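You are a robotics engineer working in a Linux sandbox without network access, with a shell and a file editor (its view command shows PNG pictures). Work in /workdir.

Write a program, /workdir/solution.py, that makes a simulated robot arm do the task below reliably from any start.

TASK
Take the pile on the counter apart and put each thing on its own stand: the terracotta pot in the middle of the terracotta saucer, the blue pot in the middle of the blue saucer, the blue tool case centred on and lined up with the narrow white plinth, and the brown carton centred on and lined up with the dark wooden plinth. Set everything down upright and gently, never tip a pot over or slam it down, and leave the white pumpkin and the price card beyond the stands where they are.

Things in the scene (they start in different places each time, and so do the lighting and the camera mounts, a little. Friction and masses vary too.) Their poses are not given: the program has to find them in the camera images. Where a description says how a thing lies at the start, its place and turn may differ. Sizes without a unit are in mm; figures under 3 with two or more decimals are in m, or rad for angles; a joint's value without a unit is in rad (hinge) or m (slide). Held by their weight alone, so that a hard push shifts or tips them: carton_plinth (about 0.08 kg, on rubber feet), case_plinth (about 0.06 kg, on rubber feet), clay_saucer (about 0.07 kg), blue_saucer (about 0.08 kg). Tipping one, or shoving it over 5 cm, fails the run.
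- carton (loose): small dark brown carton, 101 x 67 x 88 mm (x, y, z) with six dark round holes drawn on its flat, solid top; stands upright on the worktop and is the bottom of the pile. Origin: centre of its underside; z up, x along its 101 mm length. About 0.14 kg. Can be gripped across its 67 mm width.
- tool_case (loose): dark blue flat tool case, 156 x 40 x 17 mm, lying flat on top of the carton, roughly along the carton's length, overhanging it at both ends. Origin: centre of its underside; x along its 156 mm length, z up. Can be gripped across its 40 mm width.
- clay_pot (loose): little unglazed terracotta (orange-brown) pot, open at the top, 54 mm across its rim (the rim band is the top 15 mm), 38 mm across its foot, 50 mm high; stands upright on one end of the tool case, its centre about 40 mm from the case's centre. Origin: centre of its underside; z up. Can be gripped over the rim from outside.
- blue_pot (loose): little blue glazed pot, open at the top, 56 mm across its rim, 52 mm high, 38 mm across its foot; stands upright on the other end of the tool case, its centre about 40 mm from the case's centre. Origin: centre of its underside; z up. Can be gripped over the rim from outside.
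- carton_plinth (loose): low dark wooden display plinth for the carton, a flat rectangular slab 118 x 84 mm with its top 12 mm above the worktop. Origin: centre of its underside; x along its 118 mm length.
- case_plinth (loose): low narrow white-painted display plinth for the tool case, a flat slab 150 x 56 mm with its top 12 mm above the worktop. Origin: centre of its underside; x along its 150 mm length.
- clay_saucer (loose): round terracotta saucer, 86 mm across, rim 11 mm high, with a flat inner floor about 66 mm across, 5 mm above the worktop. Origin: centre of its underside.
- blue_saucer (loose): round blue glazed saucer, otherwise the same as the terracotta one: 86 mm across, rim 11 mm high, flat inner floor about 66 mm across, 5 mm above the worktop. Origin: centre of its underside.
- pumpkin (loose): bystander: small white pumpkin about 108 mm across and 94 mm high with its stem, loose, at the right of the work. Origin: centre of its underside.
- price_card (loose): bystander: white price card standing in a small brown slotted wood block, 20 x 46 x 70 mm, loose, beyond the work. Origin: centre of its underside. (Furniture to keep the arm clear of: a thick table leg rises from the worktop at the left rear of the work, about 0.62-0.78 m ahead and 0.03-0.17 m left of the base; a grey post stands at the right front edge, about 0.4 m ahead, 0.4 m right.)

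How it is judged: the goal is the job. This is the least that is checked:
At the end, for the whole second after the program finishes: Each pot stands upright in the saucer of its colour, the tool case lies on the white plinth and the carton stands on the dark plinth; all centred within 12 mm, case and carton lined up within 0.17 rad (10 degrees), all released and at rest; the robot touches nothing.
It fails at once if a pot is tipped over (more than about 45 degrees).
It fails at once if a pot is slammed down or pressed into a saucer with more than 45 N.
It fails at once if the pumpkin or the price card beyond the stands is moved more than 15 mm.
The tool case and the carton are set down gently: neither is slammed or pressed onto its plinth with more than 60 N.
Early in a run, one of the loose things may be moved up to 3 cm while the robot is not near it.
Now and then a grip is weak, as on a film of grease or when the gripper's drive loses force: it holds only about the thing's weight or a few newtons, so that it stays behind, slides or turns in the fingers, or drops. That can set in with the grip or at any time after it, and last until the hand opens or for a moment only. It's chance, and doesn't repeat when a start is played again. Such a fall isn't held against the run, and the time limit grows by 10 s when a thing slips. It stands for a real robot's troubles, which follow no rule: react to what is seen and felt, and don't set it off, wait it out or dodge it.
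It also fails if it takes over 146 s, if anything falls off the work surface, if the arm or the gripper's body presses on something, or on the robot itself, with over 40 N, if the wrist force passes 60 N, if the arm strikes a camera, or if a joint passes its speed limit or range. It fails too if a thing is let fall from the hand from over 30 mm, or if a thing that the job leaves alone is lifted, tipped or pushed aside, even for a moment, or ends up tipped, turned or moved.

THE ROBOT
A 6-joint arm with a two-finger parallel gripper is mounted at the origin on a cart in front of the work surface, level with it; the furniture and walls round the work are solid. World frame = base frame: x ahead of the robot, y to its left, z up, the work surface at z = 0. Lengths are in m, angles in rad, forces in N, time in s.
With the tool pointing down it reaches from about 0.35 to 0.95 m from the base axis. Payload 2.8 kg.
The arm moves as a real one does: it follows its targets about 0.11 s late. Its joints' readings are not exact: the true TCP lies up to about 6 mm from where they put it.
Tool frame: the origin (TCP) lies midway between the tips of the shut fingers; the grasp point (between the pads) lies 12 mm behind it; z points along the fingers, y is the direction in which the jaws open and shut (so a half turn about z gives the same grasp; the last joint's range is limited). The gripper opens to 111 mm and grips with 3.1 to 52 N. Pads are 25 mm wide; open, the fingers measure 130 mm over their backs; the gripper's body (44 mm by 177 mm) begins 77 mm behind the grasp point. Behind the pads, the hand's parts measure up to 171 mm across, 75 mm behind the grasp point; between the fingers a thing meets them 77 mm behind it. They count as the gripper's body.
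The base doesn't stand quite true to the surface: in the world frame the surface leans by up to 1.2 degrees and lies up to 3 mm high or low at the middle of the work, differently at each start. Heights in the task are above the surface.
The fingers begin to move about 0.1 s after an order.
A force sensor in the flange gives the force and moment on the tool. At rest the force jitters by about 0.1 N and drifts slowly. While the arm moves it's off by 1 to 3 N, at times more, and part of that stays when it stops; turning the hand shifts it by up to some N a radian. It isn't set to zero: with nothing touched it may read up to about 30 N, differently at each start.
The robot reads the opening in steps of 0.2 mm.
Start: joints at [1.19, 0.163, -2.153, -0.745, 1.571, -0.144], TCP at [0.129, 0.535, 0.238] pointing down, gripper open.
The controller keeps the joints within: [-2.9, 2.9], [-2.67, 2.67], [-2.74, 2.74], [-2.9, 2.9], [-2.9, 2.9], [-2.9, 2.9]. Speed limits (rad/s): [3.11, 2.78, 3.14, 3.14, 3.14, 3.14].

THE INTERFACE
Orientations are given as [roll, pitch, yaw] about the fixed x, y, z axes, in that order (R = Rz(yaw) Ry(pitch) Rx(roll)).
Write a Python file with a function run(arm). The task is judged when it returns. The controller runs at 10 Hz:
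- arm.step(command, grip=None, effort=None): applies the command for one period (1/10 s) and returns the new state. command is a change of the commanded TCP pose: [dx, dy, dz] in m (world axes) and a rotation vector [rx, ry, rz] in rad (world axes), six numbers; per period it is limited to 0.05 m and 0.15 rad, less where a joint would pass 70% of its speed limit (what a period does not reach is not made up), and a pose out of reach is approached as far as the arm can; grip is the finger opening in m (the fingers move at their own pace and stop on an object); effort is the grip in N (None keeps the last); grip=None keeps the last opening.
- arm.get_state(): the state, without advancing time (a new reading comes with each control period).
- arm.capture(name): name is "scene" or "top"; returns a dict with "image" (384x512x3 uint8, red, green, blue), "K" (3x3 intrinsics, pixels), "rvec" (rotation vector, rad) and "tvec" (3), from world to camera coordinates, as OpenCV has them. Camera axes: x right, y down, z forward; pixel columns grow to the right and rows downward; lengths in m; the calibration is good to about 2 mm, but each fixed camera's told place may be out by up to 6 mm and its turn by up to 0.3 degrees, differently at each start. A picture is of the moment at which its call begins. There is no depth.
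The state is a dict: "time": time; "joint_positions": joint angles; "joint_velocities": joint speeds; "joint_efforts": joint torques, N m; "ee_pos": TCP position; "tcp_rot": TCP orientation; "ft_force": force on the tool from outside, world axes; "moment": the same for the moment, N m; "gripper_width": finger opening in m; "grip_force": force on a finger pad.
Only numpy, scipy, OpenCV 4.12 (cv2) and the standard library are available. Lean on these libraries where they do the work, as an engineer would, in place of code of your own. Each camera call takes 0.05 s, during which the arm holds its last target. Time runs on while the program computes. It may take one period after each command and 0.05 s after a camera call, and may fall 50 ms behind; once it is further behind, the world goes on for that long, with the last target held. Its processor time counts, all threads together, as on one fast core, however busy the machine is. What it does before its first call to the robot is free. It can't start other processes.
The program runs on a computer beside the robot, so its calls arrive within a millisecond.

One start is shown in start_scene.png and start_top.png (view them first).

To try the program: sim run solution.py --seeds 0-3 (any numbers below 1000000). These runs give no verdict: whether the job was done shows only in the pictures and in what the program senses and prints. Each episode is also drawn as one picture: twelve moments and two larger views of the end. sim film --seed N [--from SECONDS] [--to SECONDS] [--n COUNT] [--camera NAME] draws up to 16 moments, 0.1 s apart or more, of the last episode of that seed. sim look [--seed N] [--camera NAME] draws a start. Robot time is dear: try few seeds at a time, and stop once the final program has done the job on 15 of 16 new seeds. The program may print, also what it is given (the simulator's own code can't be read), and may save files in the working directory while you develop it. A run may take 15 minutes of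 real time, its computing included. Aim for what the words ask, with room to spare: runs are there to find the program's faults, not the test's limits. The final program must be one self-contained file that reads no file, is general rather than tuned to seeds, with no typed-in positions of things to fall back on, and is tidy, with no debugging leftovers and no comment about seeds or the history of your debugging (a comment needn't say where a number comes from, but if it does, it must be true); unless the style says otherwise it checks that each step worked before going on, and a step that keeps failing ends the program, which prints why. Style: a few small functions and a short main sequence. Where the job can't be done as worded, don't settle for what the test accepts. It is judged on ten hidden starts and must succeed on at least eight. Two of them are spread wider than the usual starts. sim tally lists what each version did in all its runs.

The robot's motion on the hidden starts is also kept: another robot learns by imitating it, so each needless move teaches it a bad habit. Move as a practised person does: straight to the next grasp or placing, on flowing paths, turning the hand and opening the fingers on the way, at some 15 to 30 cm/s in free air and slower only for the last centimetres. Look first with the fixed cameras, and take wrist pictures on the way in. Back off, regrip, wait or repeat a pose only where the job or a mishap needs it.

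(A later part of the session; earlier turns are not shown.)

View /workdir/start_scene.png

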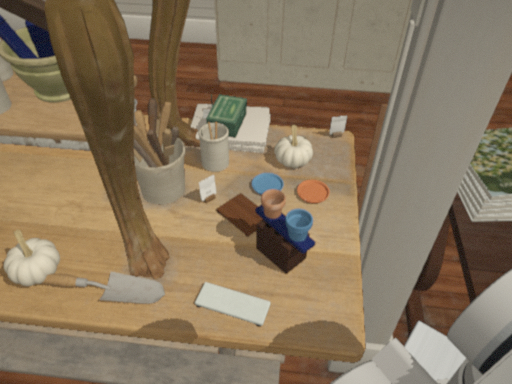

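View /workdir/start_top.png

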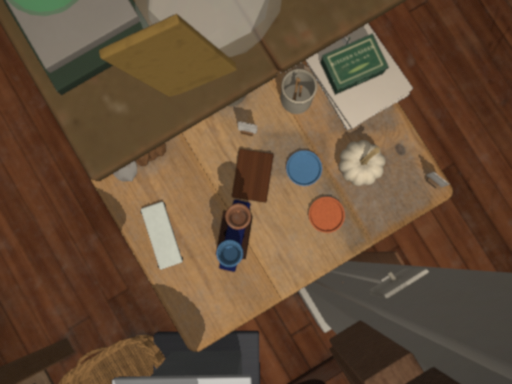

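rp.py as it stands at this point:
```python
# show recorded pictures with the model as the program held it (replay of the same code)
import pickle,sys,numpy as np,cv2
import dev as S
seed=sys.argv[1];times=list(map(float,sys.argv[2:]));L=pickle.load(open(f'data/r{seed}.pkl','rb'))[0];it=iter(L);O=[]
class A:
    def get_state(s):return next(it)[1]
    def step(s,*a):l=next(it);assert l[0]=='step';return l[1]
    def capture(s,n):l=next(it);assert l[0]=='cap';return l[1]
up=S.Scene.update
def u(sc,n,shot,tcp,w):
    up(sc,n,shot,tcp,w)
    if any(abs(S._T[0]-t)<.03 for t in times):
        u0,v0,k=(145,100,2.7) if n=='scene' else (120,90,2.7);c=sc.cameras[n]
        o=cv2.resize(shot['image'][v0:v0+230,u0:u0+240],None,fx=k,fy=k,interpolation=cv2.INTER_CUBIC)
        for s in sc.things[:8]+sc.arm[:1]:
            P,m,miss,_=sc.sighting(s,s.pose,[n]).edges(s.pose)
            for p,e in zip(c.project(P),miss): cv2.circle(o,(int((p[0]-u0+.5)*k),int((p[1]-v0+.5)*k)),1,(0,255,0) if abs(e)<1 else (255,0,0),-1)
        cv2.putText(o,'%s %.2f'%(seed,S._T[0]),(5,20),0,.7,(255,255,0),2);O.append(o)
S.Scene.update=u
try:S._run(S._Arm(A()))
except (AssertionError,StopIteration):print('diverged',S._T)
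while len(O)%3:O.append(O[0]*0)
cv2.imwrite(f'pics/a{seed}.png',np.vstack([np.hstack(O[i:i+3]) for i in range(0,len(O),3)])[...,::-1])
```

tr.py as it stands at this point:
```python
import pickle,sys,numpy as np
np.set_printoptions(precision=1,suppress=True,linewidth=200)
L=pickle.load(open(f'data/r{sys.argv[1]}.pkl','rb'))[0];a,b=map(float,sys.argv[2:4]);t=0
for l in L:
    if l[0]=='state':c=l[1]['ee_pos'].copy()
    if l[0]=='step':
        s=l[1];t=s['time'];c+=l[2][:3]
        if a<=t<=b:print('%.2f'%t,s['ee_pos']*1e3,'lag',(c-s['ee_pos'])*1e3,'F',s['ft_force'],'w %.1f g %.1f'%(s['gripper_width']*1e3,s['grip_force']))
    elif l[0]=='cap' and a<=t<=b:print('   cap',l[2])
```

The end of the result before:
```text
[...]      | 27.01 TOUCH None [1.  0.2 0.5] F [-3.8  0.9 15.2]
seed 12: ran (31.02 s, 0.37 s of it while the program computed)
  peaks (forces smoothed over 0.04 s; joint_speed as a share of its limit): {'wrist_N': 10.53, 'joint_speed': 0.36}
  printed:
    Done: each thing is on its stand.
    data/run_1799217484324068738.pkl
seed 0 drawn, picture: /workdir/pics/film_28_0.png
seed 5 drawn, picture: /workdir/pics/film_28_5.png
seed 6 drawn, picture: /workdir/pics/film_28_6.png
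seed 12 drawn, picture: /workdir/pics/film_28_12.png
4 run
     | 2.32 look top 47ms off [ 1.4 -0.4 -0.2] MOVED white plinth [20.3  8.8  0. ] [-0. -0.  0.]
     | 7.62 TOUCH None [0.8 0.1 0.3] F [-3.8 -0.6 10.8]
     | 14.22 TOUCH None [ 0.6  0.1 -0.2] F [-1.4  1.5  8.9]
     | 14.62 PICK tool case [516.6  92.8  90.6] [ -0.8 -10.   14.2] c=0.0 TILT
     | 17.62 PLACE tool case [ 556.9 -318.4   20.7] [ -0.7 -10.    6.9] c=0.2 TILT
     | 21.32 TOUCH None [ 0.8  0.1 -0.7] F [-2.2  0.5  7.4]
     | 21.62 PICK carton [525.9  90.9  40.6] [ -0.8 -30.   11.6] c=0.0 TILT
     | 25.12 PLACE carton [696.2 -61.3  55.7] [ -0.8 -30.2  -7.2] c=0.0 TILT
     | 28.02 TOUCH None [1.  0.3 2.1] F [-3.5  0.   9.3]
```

```bash
cd /workdir; cat > ends.py <<'E'
import sys,glob,cv2,numpy as np,os
O=[]
for s in sys.argv[1:]:
    im=cv2.imread(max(glob.glob(f'pics/film_*_{s}.png'),key=os.path.getmtime));o=np.hstack([im[790:1090,130:450],im[800:1100,765:1045]]);cv2.putText(o,s,(5,20),0,.7,(0,255,255),2);O.append(o)
n=2 if len(O)<=4 else 3
while len(O)%n:O.append(O[0]*0)
cv2.imwrite('pics/e.png',cv2.resize(np.vstack([np.hstack(O[i:i+n]) for i in range(0,len(O),n)]),None,fx=3.2/n,fy=3.2/n,interpolation=cv2.INTER_CUBIC))
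E
python3 ends.py 0 5 6 12; python3 - <<'E'
import pickle
for s in(0,5):print(*[l for l in pickle.load(open(f'data/r{s}.pkl','rb'))[1] if 'look' in l and float(l.split()[0])>15],sep='\n')
E
python3 rp.py 5 28.81 33.24;  python3 tr.py 12 25 31.1
```

View /workdir/pics/e.png

View /workdir/pics/a5.png

```text
16.21 look top 47ms off [ 0.9 -2.9 -3.2]
16.66 look scene 22ms off [ 0.9 -2.9 -3.8]
18.71 look top 39ms off [ 0.8 -3.  -3.8]
19.16 look scene 23ms off [ 0.8 -2.9 -3.7]
22.21 look top 34ms off [ 1.  -2.8 -3.8] seen tool case
22.56 look scene 36ms off [ 1.  -2.8 -3.9]
25.31 look top 23ms off [ 0.8 -2.7 -3.8]
25.66 look scene 39ms off [ 0.8 -2.7 -3.6]
28.81 look scene 31ms off [ 0.7 -2.6 -3.6] seen blue pot seen carton
28.81 look top 23ms off [ 0.5 -2.6 -3.3]
16.21 look top 25ms off [ 2.3 -1.8 -2.9]
16.56 look scene 21ms off [ 2.2 -2.  -2.7]
18.71 look top 23ms off [ 2.  -2.  -2.7]
19.16 look scene 27ms off [ 2.  -2.  -2.7]
22.11 look top 19ms off [ 2.  -2.1 -2.8] seen tool case
22.46 look scene 19ms off [ 2.  -2.1 -2.7]
24.91 look top 23ms off [ 2.  -2.1 -2.7]
25.26 look scene 34ms off [ 2.  -2.2 -3.1]
28.81 look scene 36ms off [ 1.9 -2.4 -2.9] seen carton
28.81 look top 20ms off [ 2.2 -2.4 -3.4]
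33.24 look scene 27ms off [ 2.2 -2.4 -3.4]
33.24 look top 19ms off [ 2.2 -2.4 -3.4]
Stopped: cannot find the blue pot in a pose in which it can be handled.
25.02 [526.   92.1  45.1] lag [-0.5 -0.4 -1.4] F [ 6.4 20.2 -4.6] w 65.9 g 12.0
25.12 [525.9  92.1  45.1] lag [-0.5 -0.4 -1.3] F [ 6.6 19.8 -1.3] w 65.9 g 12.0
25.22 [526.   92.   45.1] lag [-0.5 -0.3  0.1] F [ 7.5 19.7 -0.5] w 65.9 g 12.0
25.32 [526.   92.1  45.1] lag [-0.5 -0.4  4.6] F [ 6.2 20.2 -5.7] w 65.9 g 12.0
25.42 [526.2  92.   47.7] lag [-0.7 -0.3 11. ] F [ 6.7 19.8 -8.2] w 65.9 g 12.0
25.52 [525.5  92.1  56.1] lag [-0.  -0.4 16.1] F [ 4.8 19.7 -6.6] w 65.9 g 12.0
25.62 [526.   92.   70.4] lag [-0.6 -0.3 19.8] F [ 7.1 20.1 -6.6] w 65.9 g 12.0
25.72 [526.3  92.   87.6] lag [ 0.4 -1.5 24.9] F [ 6.7 20.7 -8.4] w 65.9 g 12.0
25.82 [528.3  92.  108.3] lag [  8.  -10.   27.5] F [ 4.4 20.4 -7.6] w 65.9 g 12.0
25.92 [536.4  87.  131.1] lag [ 18.3 -21.5  17.3] F [ 5.  22.8 -6.2] w 65.9 g 12.0
26.02 [552.4  73.1 148.9] lag [ 23.1 -26.1   2.8] F [ 5.3 21.  -6.2] w 65.9 g 12.0
26.12 [573.1  55.2 156. ] lag [ 23.2 -26.8  -4.2] F [ 8.9 20.  -7.1] w 65.9 g 12.0
   cap top
26.27 [596.7  33.  154.5] lag [ 20.5 -23.4  -2.8] F [ 5.  22.3 -6. ] w 65.9 g 12.0
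26.37 [614.5  17.8 154.8] lag [ 23.5 -26.9  -3.1] F [ 4.2 21.8 -8.7] w 65.9 g 12.0
26.47 [635.9  -0.4 156.8] lag [ 22.6 -26.9  -6.5] F [ 6.5 20.8 -6.3] w 65.9 g 12.0
   cap scene
26.62 [659.5 -21.8 155.6] lag [ 16.2 -21.2 -12.1] F [ 6.2 21.3 -5.4] w 65.9 g 12.0
26.72 [674.3 -34.1 151.1] lag [ 13.8 -19.8 -20.5] F [ 7.9 21.3 -3.5] w 65.9 g 12.0
26.82 [687.  -45.2 139.7] lag [  7.1 -14.2 -25.3] F [ 8.3 18.9 -4.4] w 65.9 g 12.0
26.92 [692.4 -51.1 119.6] lag [  3.1  -9.5 -20.1] F [ 7.7 18.6 -5.8] w 65.9 g 12.0
27.02 [694.2 -53.1 102.5] lag [  1.5  -7.7 -15.4] F [ 8.4 19.8 -6.2] w 65.9 g 12.0
27.12 [694.4 -53.3  89.1] lag [  1.3  -7.4 -11.5] F [ 7.1 20.9 -6.4] w 65.9 g 12.0
27.22 [695.  -54.1  79.9] lag [ 0.7 -6.7 -9.3] F [ 6.  20.5 -5.8] w 65.9 g 12.0
27.32 [695.5 -56.4  72.6] lag [ 0.2 -4.4 -6.8] F [ 7.3 19.9 -7. ] w 65.9 g 12.0
27.42 [695.5 -58.3  67.1] lag [ 0.1 -2.5 -4.2] F [ 6.7 20.6 -6.2] w 65.9 g 12.0
27.52 [695.6 -59.4  63.9] lag [ 0.  -1.4 -2.5] F [ 6.5 20.4 -6.7] w 65.9 g 12.0
27.62 [695.8 -60.   62.5] lag [-0.1 -0.8 -1.8] F [ 6.3 20.3 -7. ] w 65.9 g 12.0
27.72 [696.  -60.2  62. ] lag [-0.3 -0.6 -2. ] F [ 6.4 20.3 -6.6] w 65.9 g 12.0
27.82 [696.  -60.3  61.5] lag [-0.4 -0.5 -2.1] F [ 6.4 20.4 -6.4] w 65.9 g 12.0
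27.92 [696.2 -60.4  61.1] lag [-0.6 -0.4 -2.5] F [ 4.3 20.4 -0.9] w 65.9 g 12.0
28.02 [696.4 -60.4  61.1] lag [-0.7 -0.4 -0.4] F [ 3.  20.4  2.6] w 65.9 g 12.0
28.12 [696.4 -60.5  61.1] lag [-0.7 -0.3 -0.4] F [ 2.9 20.3  2.6] w 65.9 g 12.0
28.22 [696.3 -60.6  61. ] lag [-0.7 -0.2 -0.3] F [ 6.6 20.5 -4.3] w 73.5 g 0.0
28.32 [696.3 -60.6  61. ] lag [-0.7 -0.2 -0.3] F [ 6.8 20.5 -4.4] w 85.3 g 0.0
28.42 [696.3 -60.6  61. ] lag [-0.7 -0.2  1.2] F [ 6.5 20.6 -4.4] w 91.9 g 0.0
28.52 [696.5 -60.6  61.4] lag [-0.9 -0.2  5.2] F [ 5.9 20.4 -5. ] w 92.9 g 0.0
28.62 [696.6 -60.7  65.8] lag [-1.  -0.1  9.8] F [ 6.9 20.2 -5.9] w 92.9 g 0.0
28.72 [696.1 -60.6  74.9] lag [-0.4 -0.2 14.2] F [ 6.9 21.3 -6.7] w 92.9 g 0.0
28.82 [696.3 -60.6  89. ] lag [-0.6 -0.2 17. ] F [ 7.  20.  -5.9] w 92.9 g 0.0
28.92 [696.8 -60.7 106.2] lag [-1.1 -0.1 13.9] F [ 6.7 20.1 -4.7] w 92.9 g 0.0
29.02 [697.3 -60.8 122.5] lag [-1.7  0.   8.8] F [ 6.8 19.9 -4.1] w 92.9 g 0.0
29.12 [697.4 -60.8 134.7] lag [-1.8  0.   5.1] F [ 6.5 21.1 -4.5] w 92.9 g 0.0
29.22 [696.9 -60.7 142.4] lag [-1.2 -0.1  3.5] F [ 6.1 19.6 -4.5] w 92.9 g 0.0
29.32 [696.4 -60.6 147.2] lag [-0.7 -0.2  2.6] F [ 7.6 20.5 -4.8] w 92.9 g 0.0
29.42 [696.  -60.5 150.4] lag [-0.4 -0.3  1.8] F [ 6.7 20.6 -5. ] w 92.9 g 0.0
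29.52 [695.9 -60.5 152.3] lag [-0.2 -0.3  0.4] F [ 6.6 20.1 -4.9] w 92.9 g 0.0
29.62 [695.8 -60.5 153.1] lag [-0.2 -0.3 -0.3] F [ 6.9 20.2 -5. ] w 92.9 g 0.0
   cap scene
   cap top
```

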